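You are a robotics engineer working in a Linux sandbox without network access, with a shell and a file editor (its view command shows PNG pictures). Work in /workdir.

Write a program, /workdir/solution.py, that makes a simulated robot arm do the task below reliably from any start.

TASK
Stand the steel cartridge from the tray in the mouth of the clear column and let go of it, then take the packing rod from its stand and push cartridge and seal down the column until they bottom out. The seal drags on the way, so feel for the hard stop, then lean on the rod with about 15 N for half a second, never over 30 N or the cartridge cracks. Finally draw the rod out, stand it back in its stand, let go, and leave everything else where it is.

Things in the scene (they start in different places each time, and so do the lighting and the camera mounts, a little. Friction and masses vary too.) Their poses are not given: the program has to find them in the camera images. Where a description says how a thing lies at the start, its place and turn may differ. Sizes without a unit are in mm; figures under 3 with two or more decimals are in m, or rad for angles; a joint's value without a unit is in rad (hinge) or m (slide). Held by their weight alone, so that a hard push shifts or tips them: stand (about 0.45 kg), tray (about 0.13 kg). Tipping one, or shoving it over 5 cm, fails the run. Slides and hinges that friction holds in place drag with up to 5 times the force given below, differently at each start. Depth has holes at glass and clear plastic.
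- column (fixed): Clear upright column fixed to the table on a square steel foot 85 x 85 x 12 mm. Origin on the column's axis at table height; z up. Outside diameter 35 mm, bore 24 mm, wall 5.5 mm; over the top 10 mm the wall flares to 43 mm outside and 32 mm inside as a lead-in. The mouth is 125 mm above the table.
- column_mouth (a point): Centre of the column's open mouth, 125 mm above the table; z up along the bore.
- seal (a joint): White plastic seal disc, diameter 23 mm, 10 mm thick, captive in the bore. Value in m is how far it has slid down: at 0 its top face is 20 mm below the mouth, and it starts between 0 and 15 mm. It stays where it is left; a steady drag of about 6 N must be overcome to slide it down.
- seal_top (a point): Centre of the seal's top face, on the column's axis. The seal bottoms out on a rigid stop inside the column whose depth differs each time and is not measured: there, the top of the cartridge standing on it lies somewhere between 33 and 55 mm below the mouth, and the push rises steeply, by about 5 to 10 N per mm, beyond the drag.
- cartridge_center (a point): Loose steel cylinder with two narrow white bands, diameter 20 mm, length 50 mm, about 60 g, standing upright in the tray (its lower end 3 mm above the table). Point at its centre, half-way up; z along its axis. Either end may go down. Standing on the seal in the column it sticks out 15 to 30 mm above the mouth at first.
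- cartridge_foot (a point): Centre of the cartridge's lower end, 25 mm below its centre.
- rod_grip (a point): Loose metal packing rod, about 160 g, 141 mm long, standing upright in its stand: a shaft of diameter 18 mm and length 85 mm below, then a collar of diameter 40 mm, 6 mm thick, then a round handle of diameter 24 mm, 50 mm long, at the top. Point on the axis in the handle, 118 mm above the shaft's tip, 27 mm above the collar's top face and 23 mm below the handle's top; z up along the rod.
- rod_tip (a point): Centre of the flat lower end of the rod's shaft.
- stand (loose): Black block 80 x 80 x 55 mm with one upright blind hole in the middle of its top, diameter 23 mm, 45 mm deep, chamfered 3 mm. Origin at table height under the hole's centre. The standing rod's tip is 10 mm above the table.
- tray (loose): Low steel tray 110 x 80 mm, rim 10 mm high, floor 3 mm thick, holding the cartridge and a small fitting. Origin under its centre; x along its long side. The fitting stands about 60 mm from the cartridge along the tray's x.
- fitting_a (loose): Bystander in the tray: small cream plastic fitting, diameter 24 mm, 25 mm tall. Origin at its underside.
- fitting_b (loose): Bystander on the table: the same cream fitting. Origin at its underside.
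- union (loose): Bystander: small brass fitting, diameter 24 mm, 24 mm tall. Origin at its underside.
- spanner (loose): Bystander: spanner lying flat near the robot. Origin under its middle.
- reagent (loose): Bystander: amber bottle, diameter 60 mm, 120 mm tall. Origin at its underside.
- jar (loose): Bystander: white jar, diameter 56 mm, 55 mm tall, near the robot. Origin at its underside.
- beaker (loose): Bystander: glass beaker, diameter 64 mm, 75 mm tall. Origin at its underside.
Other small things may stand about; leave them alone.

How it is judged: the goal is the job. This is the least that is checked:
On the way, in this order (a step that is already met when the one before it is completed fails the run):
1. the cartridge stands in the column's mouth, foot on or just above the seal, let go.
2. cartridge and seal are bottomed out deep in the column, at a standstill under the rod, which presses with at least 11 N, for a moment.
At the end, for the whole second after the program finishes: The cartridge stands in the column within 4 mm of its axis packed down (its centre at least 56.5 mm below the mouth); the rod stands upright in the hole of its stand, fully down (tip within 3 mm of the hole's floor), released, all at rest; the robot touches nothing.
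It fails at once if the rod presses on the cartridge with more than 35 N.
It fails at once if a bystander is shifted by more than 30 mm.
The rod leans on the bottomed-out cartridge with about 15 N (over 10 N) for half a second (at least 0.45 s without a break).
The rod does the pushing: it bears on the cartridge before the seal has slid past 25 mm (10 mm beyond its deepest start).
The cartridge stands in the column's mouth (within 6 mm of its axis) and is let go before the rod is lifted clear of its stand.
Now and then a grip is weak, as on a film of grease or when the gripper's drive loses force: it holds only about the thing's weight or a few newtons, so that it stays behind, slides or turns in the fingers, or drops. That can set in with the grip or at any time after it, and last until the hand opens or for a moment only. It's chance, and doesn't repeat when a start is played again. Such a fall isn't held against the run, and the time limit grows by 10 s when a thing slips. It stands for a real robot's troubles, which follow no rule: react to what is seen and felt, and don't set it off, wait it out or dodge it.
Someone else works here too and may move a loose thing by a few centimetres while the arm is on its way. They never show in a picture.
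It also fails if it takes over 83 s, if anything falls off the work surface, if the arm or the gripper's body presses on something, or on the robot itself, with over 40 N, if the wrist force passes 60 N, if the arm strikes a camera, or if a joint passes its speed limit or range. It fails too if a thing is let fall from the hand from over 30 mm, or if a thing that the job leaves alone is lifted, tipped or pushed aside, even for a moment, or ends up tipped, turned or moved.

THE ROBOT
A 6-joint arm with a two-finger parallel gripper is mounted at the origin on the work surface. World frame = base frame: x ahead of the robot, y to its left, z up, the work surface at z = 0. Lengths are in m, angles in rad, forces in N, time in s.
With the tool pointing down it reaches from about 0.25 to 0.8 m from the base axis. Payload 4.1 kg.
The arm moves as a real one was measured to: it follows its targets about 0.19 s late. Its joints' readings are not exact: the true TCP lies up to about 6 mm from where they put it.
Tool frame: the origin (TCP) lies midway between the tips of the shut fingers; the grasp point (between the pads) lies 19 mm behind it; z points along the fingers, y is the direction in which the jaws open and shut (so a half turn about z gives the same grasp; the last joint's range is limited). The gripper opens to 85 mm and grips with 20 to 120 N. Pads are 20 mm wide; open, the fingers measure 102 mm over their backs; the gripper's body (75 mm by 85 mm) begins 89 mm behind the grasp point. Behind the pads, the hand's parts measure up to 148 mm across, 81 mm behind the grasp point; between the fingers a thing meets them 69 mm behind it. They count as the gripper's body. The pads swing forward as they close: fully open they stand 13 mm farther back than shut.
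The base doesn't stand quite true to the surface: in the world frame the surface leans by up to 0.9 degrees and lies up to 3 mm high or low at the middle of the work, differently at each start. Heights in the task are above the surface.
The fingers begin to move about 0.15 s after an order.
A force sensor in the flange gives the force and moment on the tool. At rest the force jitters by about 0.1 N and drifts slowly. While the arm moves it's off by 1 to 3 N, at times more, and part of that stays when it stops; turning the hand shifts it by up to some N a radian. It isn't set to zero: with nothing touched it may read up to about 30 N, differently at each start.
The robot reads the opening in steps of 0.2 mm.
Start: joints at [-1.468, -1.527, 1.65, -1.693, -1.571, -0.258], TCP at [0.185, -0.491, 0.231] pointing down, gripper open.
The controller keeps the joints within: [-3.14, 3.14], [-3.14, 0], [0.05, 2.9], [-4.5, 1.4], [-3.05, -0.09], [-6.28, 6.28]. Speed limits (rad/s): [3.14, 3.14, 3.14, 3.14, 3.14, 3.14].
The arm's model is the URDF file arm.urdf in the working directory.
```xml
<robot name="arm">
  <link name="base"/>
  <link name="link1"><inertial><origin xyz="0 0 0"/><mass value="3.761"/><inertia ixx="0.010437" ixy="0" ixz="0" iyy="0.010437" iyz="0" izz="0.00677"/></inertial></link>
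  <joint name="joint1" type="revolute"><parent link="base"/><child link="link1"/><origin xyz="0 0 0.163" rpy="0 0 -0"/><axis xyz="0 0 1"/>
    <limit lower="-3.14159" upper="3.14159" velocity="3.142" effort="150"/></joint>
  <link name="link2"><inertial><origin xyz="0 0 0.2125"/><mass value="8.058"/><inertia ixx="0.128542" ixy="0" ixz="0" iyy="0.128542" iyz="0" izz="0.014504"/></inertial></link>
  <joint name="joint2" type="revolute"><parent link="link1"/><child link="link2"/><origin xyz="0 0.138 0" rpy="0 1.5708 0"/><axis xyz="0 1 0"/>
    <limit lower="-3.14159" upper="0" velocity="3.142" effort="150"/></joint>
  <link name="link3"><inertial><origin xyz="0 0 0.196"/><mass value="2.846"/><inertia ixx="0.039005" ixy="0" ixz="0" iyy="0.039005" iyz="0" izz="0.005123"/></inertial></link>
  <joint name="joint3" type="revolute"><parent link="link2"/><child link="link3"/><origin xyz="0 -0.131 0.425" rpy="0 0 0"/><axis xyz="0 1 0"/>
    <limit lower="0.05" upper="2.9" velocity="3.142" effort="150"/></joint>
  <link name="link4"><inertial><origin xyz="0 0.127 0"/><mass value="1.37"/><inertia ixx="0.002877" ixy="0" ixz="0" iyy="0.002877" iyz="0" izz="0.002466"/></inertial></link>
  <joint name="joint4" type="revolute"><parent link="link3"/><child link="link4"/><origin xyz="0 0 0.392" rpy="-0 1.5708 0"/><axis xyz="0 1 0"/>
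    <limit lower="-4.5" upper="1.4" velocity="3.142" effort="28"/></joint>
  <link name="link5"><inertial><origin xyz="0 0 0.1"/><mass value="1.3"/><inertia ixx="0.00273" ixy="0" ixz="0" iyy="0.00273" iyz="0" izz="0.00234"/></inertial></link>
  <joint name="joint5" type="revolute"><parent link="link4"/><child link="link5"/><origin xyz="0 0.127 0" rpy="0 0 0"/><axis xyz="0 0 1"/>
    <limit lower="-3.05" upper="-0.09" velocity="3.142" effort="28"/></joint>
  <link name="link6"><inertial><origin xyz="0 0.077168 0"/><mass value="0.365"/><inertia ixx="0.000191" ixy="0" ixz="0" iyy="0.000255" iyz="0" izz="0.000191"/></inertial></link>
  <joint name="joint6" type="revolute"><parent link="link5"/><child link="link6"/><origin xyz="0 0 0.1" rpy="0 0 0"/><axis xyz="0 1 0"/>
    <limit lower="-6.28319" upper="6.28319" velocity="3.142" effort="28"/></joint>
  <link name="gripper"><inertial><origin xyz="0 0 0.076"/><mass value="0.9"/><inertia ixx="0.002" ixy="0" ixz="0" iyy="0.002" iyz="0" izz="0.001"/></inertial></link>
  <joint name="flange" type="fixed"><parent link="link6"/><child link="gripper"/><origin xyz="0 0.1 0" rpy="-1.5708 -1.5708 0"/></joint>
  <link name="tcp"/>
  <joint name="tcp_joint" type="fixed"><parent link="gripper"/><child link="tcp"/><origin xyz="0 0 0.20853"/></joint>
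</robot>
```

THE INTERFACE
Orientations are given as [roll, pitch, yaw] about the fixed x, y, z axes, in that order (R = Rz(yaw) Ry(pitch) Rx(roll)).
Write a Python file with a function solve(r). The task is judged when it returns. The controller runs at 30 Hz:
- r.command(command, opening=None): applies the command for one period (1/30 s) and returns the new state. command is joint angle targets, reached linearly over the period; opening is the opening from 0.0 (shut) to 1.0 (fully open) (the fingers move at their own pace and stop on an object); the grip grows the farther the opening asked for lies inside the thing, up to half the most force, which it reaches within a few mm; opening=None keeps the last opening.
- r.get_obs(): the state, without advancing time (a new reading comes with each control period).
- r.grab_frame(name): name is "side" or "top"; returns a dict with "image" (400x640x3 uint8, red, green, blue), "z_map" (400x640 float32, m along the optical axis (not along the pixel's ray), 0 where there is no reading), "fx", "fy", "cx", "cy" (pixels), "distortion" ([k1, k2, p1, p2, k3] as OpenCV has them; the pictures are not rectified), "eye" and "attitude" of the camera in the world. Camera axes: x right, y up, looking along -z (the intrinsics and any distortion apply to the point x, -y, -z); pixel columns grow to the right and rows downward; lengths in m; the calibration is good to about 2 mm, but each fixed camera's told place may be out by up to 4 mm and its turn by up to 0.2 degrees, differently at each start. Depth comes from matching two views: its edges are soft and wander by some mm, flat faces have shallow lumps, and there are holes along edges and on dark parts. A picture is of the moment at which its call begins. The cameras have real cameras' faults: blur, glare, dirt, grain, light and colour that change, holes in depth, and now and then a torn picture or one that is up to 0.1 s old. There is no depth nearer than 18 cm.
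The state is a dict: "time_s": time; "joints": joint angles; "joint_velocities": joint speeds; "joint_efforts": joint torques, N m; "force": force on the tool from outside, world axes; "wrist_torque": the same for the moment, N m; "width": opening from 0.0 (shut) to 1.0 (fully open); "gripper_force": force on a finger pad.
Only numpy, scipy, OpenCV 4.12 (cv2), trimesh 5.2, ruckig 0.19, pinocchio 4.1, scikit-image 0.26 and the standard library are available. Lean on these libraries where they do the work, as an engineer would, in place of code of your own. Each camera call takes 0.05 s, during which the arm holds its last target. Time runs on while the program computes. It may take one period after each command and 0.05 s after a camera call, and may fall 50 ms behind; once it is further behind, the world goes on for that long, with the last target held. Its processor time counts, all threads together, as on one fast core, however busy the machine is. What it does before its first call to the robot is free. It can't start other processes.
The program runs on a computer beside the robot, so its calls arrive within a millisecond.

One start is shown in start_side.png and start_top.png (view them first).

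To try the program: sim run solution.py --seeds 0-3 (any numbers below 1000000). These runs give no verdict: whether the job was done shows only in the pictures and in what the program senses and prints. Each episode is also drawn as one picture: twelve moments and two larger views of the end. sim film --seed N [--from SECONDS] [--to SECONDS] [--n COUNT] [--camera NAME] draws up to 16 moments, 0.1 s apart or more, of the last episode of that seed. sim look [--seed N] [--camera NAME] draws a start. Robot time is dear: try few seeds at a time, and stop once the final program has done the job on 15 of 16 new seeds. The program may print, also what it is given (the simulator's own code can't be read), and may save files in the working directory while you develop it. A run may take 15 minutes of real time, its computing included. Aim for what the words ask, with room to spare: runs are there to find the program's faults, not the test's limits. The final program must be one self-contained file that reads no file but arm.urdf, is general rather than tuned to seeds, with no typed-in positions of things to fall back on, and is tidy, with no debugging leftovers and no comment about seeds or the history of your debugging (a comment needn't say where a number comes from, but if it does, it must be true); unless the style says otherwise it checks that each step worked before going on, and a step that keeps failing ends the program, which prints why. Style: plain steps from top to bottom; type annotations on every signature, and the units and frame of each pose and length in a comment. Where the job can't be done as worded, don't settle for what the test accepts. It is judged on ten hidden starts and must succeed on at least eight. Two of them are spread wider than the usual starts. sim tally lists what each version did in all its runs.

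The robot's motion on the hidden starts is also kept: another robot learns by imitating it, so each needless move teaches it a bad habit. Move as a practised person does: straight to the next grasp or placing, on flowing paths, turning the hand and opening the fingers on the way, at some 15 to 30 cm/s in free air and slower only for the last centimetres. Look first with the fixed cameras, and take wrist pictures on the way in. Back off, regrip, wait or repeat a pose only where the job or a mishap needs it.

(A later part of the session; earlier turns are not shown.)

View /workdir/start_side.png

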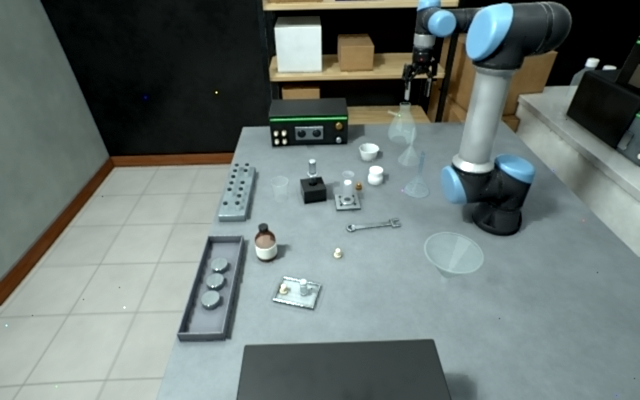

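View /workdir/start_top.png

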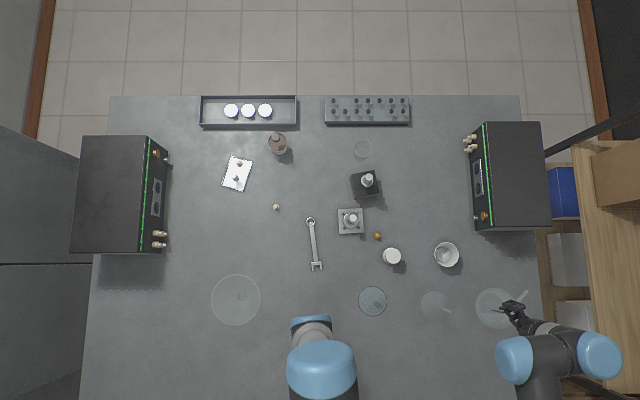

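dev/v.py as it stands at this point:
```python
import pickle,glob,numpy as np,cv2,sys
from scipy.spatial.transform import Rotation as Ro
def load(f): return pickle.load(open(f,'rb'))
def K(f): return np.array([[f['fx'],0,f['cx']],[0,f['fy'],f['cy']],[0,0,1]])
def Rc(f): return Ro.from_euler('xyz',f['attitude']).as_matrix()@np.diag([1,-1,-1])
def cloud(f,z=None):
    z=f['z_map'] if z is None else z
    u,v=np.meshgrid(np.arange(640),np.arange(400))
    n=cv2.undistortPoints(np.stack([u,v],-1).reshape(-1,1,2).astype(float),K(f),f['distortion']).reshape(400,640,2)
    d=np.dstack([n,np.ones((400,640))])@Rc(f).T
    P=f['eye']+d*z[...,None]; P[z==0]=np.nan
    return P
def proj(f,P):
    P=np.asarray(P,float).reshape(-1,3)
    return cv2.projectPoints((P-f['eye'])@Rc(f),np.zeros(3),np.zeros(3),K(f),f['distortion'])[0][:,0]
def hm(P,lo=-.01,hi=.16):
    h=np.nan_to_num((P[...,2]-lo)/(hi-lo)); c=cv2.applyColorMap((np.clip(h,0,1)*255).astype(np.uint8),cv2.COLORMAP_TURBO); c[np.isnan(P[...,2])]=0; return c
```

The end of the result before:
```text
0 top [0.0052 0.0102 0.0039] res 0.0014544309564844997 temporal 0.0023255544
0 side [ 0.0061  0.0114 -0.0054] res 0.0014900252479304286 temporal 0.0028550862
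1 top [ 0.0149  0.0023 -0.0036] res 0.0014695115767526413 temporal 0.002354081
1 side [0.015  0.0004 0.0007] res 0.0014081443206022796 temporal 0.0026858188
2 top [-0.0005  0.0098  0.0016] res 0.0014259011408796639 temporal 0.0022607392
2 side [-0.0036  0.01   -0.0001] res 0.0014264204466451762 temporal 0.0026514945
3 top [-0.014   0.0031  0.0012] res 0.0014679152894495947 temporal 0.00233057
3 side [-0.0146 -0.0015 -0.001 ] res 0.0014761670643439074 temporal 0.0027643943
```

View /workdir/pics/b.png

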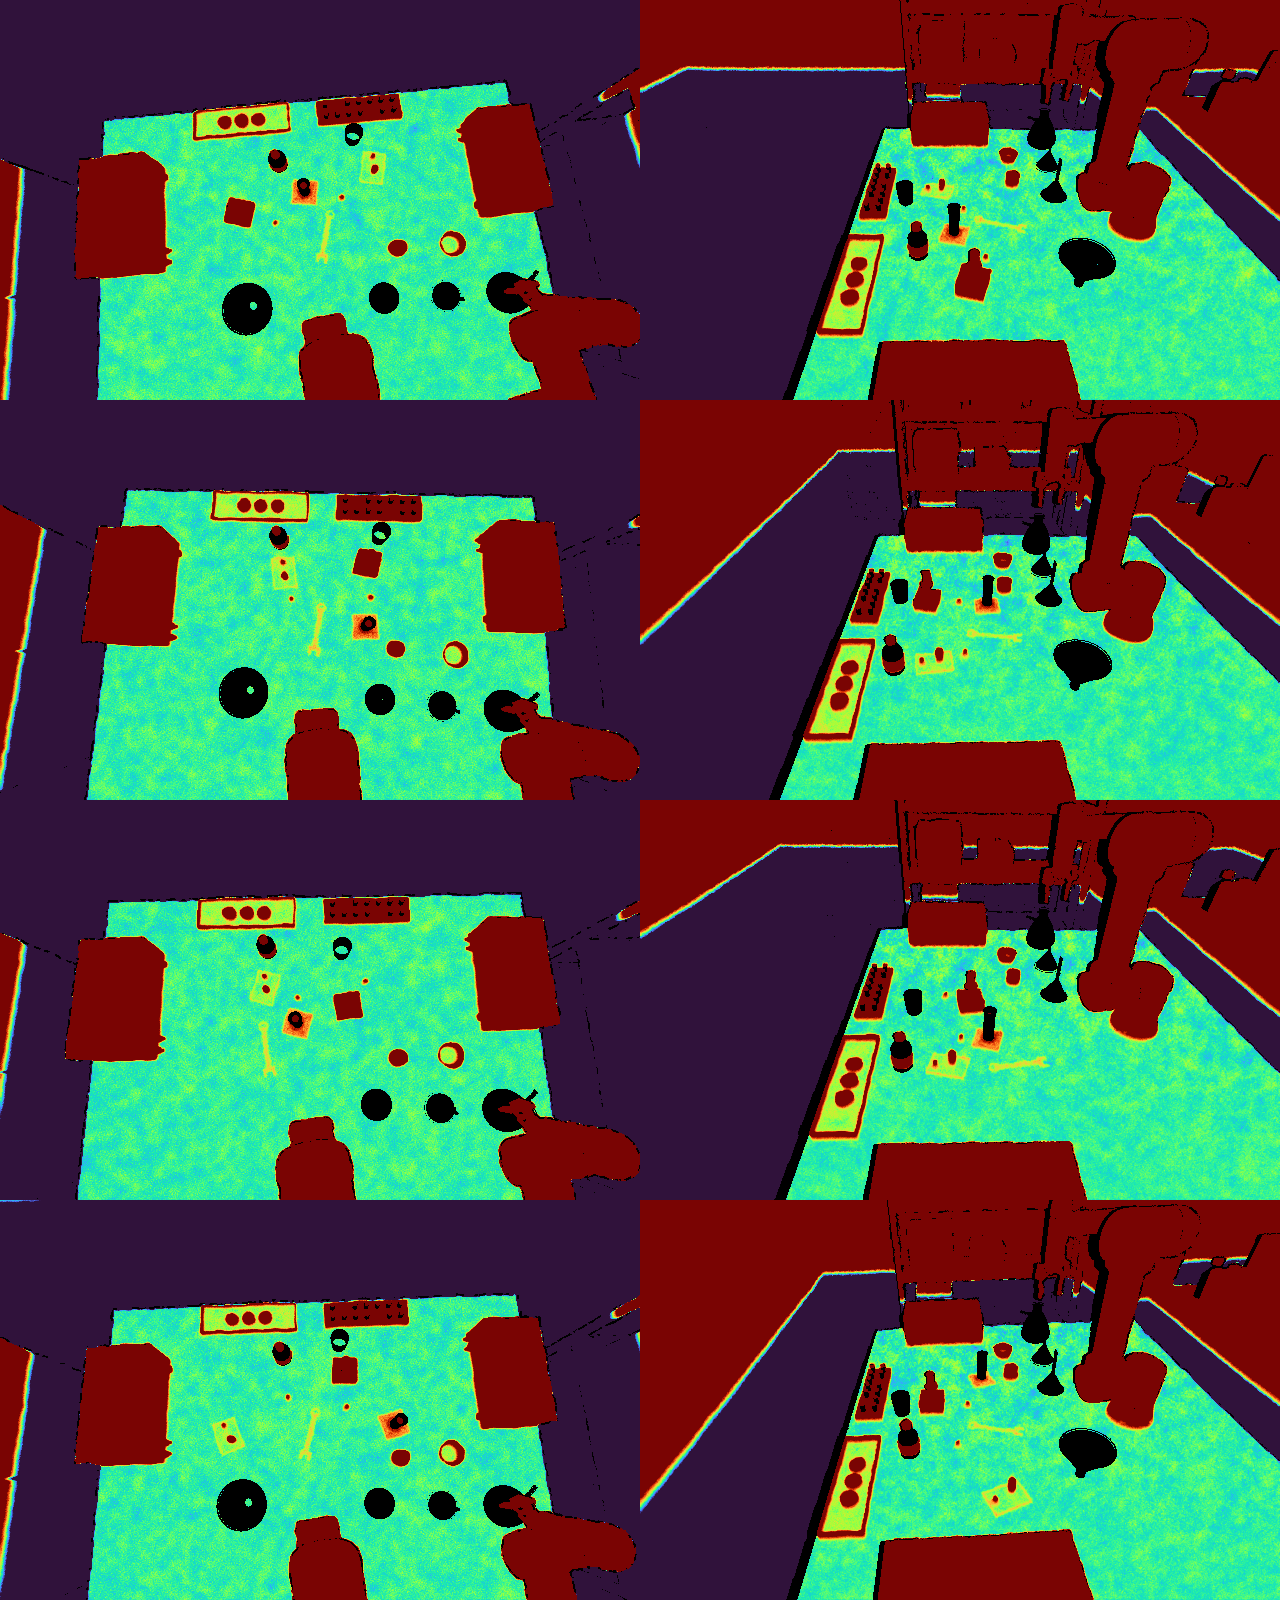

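```bash
cd /workdir; cat > dev/hov.py <<'E'
import pickle, time, numpy as np, pinocchio as pin
M=pin.buildModelFromUrdf("arm.urdf"); D=M.createData(); F=M.getFrameId("tcp")
def fk(q):
    pin.framesForwardKinematics(M,D,q); return D.oMf[F].copy()
def ik(T,q):
    q=q.copy()
    for _ in range(20):
        e=pin.log6(fk(q).actInv(T)).vector
        if np.linalg.norm(e)<1e-7: break
        q+=np.linalg.solve(pin.computeFrameJacobian(M,D,q,F),e)
    return q
def solve(r):
    q=r.get_obs()['joints']; T0=fk(q); print(T0)
    log=[]; shots=[]
    def cmd(qq,op):
        o=r.command(qq,op); log.append((qq.copy(),op,o))
    def shot(n=2):
        o=r.get_obs(); shots.append((o,{c:[r.grab_frame(c) for _ in range(n)] for c in('top','side')}))
    def go(p,R,T,op):
        nonlocal q
        A=fk(q); w=pin.log3(R@A.rotation.T); n=int(T*30)
        for i in range(1,n+1):
            s=i/n; s=s**3*(10-15*s+6*s*s)
            q=ik(pin.SE3(pin.exp3(w*s)@A.rotation,A.translation+s*(np.array(p)-A.translation)),q); cmd(q,op)
        for i in range(20): cmd(q,op)
    shot(3)
    R=np.array([[0,1,0],[1,0,0],[0,0,-1.]])
    if (R[:,0]@T0.rotation[:,0])<0: R=R@np.diag([-1,-1,1])
    go([.5,-.2,.22],R,2,.55); shot()
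    go([.6,.2,.19],R,2,.55); shot()
    go([.6,.2,.191],R,.04,.25); shot()
    go([.45,.0,.19],R,1.2,.0); shot()
    go([.45,.0,.2],R,.5,1.0); shot()
    pickle.dump((log,shots),open(f"/workdir/data/hov_{time.time_ns()}.pkl","wb"))
E
sim run dev/hov.py --seeds 4-6; cd dev; cat > c.py <<'E'
from v import *
import sys; sys.path.insert(0,'.'); import os; os.chdir('..'); from hov import fk
log,shots=load(sorted(glob.glob('data/hov*'))[0])
rows=[]
for o,d in shots[1:5]:
    T=fk(o['joints']); row=[]
    for n in('side','top'):
        f=d[n][0]; c=proj(f,T.translation+[0,0,.12 if n=='side' else .2])[0]; p=proj(f,T.translation)[0]
        for a in (f['image'][...,::-1].copy(),hm(cloud(f),0,.6)):
            A=np.array([[3,0,225-3*c[0]],[0,3,210-3*c[1]]]); b=cv2.warpAffine(a,A,(450,420),flags=cv2.INTER_CUBIC)
            cv2.circle(b,tuple(np.round(A@[*p,1]).astype(int)),2,(0,0,255),-1); row.append(b)
    rows.append(np.hstack(row))
cv2.imwrite('pics/c.png',np.vstack(rows))
np.set_printoptions(precision=2,suppress=True,linewidth=200)
for q,op,o in log[158:185]: print(round(o['time_s'],3),fk(q).translation*1e3,fk(o['joints']).translation*1e3,op,round(o['width']*85,1),o['force'])
for q,op,o in log[0:160:4]: print(round(o['time_s'],3),fk(q).translation*1e3,fk(o['joints']).translation*1e3,op,round(o['width']*85,1),o['force'],o['wrist_torque'])
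E
python c.py
```

View /workdir/pics/c.png

```text
seed 4: ran (11.67 s)
  peaks (forces smoothed over 0.04 s; joint_speed as a share of its limit): {'wrist_N': 1.11, 'joint_speed': 0.36}
  printed:
      R =
        0.353015    -0.935618 -1.85384e-05
       -0.935618    -0.353015  0.000109412
    -0.000108912 -2.12791e-05           -1
      p =  0.185327 -0.491185  0.231148
seed 5: ran (11.67 s)
  peaks (forces smoothed over 0.04 s; joint_speed as a share of its limit): {'wrist_N': 1.11, 'joint_speed': 0.36}
  printed:
      R =
        0.353027    -0.935613 -1.85384e-05
       -0.935613    -0.353027  0.000109412
    -0.000108911 -2.12804e-05           -1
      p =  0.185327 -0.491185  0.231148
seed 6: ran (11.67 s)
  peaks (forces smoothed over 0.04 s; joint_speed as a share of its limit): {'wrist_N': 1.11, 'joint_speed': 0.36}
  printed:
      R =
        0.353015    -0.935618 -1.85384e-05
       -0.935618    -0.353015  0.000109412
    -0.000108912 -2.12791e-05           -1
      p =  0.185327 -0.491185  0.231148
seed 4 drawn, picture: /workdir/pics/film_7_4.png
seed 5 drawn, picture: /workdir/pics/film_7_5.png
seed 6 drawn, picture: /workdir/pics/film_7_6.png
3 run
5.8 [600. 200. 190.] [599.99 199.99 189.99] 0.55 46.7 [-10.7    0.01  -2.96]
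5.833 [600. 200. 190.] [600.   199.99 190.  ] 0.55 46.7 [-10.5    0.24  -2.55]
6.067 [600. 200. 191.] [600. 200. 190.] 0.25 46.7 [-10.81   0.27  -2.98]
6.1 [600. 200. 191.] [600.   199.99 190.02] 0.25 46.7 [-10.79   0.67  -3.1 ]
6.133 [600. 200. 191.] [599.96 200.   190.13] 0.25 46.7 [-10.77   0.81  -2.94]
6.167 [600. 200. 191.] [599.97 199.99 190.3 ] 0.25 46.7 [-10.73   0.56  -3.21]
6.2 [600. 200. 191.] [599.99 200.   190.48] 0.25 45.2 [-10.35   0.48  -2.82]
6.233 [600. 200. 191.] [600.01 200.   190.64] 0.25 40.8 [-10.54   0.07  -2.92]
6.267 [600. 200. 191.] [600.01 200.   190.74] 0.25 35.9 [-10.33   0.25  -2.78]
6.3 [600. 200. 191.] [600.02 200.   190.82] 0.25 31.0 [-10.62   0.14  -2.7 ]
6.333 [600. 200. 191.] [600.03 200.   190.87] 0.25 26.1 [-10.98   0.07  -2.61]
6.367 [600. 200. 191.] [600.   200.   190.91] 0.25 21.9 [-11.15   0.01  -2.37]
6.4 [600. 200. 191.] [600.   200.   190.93] 0.25 21.4 [-10.63  -0.36  -2.23]
6.433 [600. 200. 191.] [600.   200.   190.96] 0.25 21.1 [-10.72  -0.54  -2.66]
6.467 [600. 200. 191.] [600.   200.01 190.97] 0.25 21.1 [-10.79  -0.02  -2.66]
6.5 [600. 200. 191.] [600.   200.01 190.98] 0.25 21.1 [-10.68   0.08  -2.78]
6.533 [600. 200. 191.] [600.   200.01 190.99] 0.25 21.1 [-10.8   -0.42  -2.6 ]
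6.567 [600. 200. 191.] [600.   200.01 190.99] 0.25 21.1 [-10.87  -0.01  -2.53]
6.6 [600. 200. 191.] [600.   199.99 190.99] 0.25 21.1 [-10.58   0.12  -2.38]
6.633 [600. 200. 191.] [600.   200.   190.99] 0.25 21.1 [-10.92  -0.44  -2.49]
6.667 [600. 200. 191.] [600. 200. 191.] 0.25 21.1 [-10.63  -0.1   -2.64]
6.7 [600. 200. 191.] [600.   199.99 191.  ] 0.25 21.1 [-10.73  -0.26  -2.58]
6.733 [600. 200. 191.] [600. 200. 191.] 0.25 21.1 [-10.46  -0.01  -2.73]
6.967 [599.97 199.96 191.  ] [600. 200. 191.] 0.0 21.1 [-10.84  -0.12  -2.68]
7.0 [599.76 199.69 191.  ] [600. 200. 191.] 0.0 21.1 [-10.83  -0.32  -2.82]
7.033 [599.24 198.98 190.99] [599.99 199.97 191.  ] 0.0 21.1 [-10.95  -0.2   -2.54]
7.067 [598.27 197.69 190.99] [599.97 199.86 191.  ] 0.0 21.1 [-10.85  -0.13  -2.39]
0.333 [ 185.34 -491.17  231.15] [ 185.33 -491.19  231.15] 0.55 85.1 [-10.69  -1.42  -3.01] [-0.06  0.29  0.09]
0.467 [ 186.93 -489.7   231.09] [ 185.43 -491.1   231.14] 0.55 83.6 [-10.72  -0.84  -3.23] [-0.07  0.31  0.09]
0.6 [ 193.7  -483.44  230.85] [ 186.89 -489.73  231.07] 0.55 64.2 [-10.74  -1.23  -3.72] [-0.09  0.32  0.08]
0.733 [ 207.83 -470.36  230.35] [ 192.55 -484.49  230.78] 0.55 47.0 [-10.95  -2.09  -3.05] [-0.1   0.32  0.08]
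0.867 [ 229.93 -449.91  229.57] [ 204.75 -473.43  230.42] 0.55 46.7 [-10.11  -0.01  -3.75] [-0.09  0.34  0.07]
1.0 [ 259.33 -422.71  228.53] [ 224.59 -455.45  229.75] 0.55 46.7 [-10.91  -1.19  -3.7 ] [-0.1   0.36  0.1 ]
1.133 [ 294.4  -390.25  227.28] [ 251.79 -430.82  228.84] 0.55 46.7 [-10.79  -0.09  -3.04] [-0.09  0.34  0.09]
1.267 [ 332.84 -354.69  225.92] [ 285.   -400.67  227.69] 0.55 46.7 [-10.51  -1.19  -3.27] [-0.08  0.32  0.09]
1.4 [ 371.97 -318.48  224.54] [ 322.1  -366.86  226.45] 0.55 46.7 [-10.36  -0.93  -4.27] [-0.06  0.32  0.09]
1.533 [ 409.04 -284.17  223.22] [ 360.48 -331.52  224.99] 0.55 46.7 [-11.1   -1.4   -4.11] [-0.02  0.28  0.09]
1.667 [ 441.53 -254.11  222.07] [ 397.52 -297.11  223.76] 0.55 46.7 [-11.4    0.81  -2.16] [0.02 0.27 0.1 ]
1.8 [ 467.43 -230.14  221.15] [ 430.75 -265.95  222.6 ] 0.55 46.7 [-10.1   -0.37  -3.24] [0.02 0.25 0.1 ]
1.933 [ 485.55 -213.37  220.51] [ 458.16 -240.02  221.61] 0.55 46.7 [-9.57 -0.96 -3.  ] [0.05 0.24 0.11]
2.067 [ 495.84 -203.85  220.15] [ 478.39 -220.73  220.84] 0.55 46.7 [-10.13   1.28  -2.26] [0.05 0.24 0.12]
2.2 [ 499.64 -200.34  220.01] [ 491.11 -208.53  220.33] 0.55 46.7 [-10.65   1.26  -2.77] [0.07 0.25 0.09]
2.333 [ 500. -200.  220.] [ 497.26 -202.6   220.1 ] 0.55 46.7 [-11.21   0.83  -2.86] [0.04 0.27 0.11]
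2.467 [ 500. -200.  220.] [ 499.3  -200.64  220.  ] 0.55 46.7 [-10.9    0.18  -2.92] [-0.    0.29  0.09]
2.6 [ 500. -200.  220.] [ 499.83 -200.15  220.  ] 0.55 46.7 [-11.58   1.    -3.23] [0.01 0.32 0.1 ]
2.733 [ 500. -200.  220.] [ 499.96 -200.04  220.  ] 0.55 46.7 [-11.17   0.59  -2.7 ] [0.01 0.31 0.1 ]
2.867 [ 500. -200.  220.] [ 499.99 -200.01  220.  ] 0.55 46.7 [-11.09   0.67  -2.98] [0.02 0.31 0.1 ]
3.2 [ 500.   -199.98  220.  ] [ 500. -200.  220.] 0.55 46.7 [-11.46   0.51  -2.99] [0.01 0.32 0.11]
3.333 [ 500.51 -197.96  219.85] [ 500.03 -199.88  219.99] 0.55 46.7 [-11.03   0.52  -2.47] [0.   0.32 0.1 ]
3.467 [ 502.66 -189.36  219.2 ] [ 500.51 -198.01  219.84] 0.55 46.7 [-10.26  -0.12  -3.14] [-0.05  0.31  0.11]
3.6 [ 507.15 -171.39  217.85] [ 502.33 -190.86  219.28] 0.55 46.7 [-9.87  0.14 -2.84] [-0.09  0.3   0.1 ]
3.733 [ 514.17 -143.3   215.75] [ 506.3  -175.52  218.13] 0.55 46.7 [-10.28  -0.57  -2.05] [-0.1   0.33  0.11]
3.867 [ 523.52 -105.93  212.94] [ 512.76 -150.66  216.27] 0.55 46.7 [-11.11  -0.43  -3.33] [-0.09  0.32  0.12]
4.0 [534.66 -61.35 209.6 ] [ 521.62 -116.59  213.73] 0.55 46.7 [-11.62  -1.9   -3.89] [-0.09  0.33  0.12]
4.133 [546.88 -12.49 205.94] [532.41 -74.92 210.56] 0.55 46.7 [-10.85  -1.36  -4.21] [-0.05  0.3   0.1 ]
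4.267 [559.31  37.25 202.21] [544.38 -28.2  207.17] 0.55 46.7 [-11.38  -0.32  -5.08] [-0.03  0.32  0.11]
4.4 [571.09  84.38 198.67] [556.67  20.44 203.58] 0.55 46.7 [-11.37   0.17  -2.77] [0.02 0.3  0.11]
4.533 [581.42 125.67 195.57] [568.41  67.71 200.1 ] 0.55 46.7 [-10.2    1.02  -4.05] [0.05 0.31 0.1 ]
4.667 [589.65 158.59 193.11] [578.79 110.38 196.89] 0.55 46.7 [-10.22   1.39  -3.76] [0.1  0.3  0.09]
4.8 [595.41 181.63 191.38] [587.28 145.75 194.21] 0.55 46.7 [-10.41  -0.19  -2.21] [0.09 0.29 0.09]
4.933 [598.68 194.71 190.4 ] [593.45 171.97 192.16] 0.55 46.7 [-11.48   1.21  -2.49] [0.11 0.3  0.11]
5.067 [599.88 199.54 190.03] [597.29 188.49 190.84] 0.55 46.7 [-11.17   1.61  -3.72] [0.09 0.29 0.1 ]
5.2 [600. 200. 190.] [599.14 196.49 190.23] 0.55 46.7 [-10.44   0.41  -3.06] [0.07 0.29 0.1 ]
5.333 [600. 200. 190.] [599.77 199.13 190.04] 0.55 46.7 [-10.11  -0.2   -2.6 ] [0.02 0.3  0.1 ]
5.467 [600. 200. 190.] [599.94 199.79 190.  ] 0.55 46.7 [-10.69   0.39  -2.74] [0.03 0.29 0.1 ]
5.6 [600. 200. 190.] [599.98 199.95 190.  ] 0.55 46.7 [-10.64   0.77  -2.62] [0.01 0.29 0.08]
5.733 [600. 200. 190.] [600.   199.99 190.  ] 0.55 46.7 [-10.61   0.03  -3.11] [0.02 0.29 0.1 ]
```

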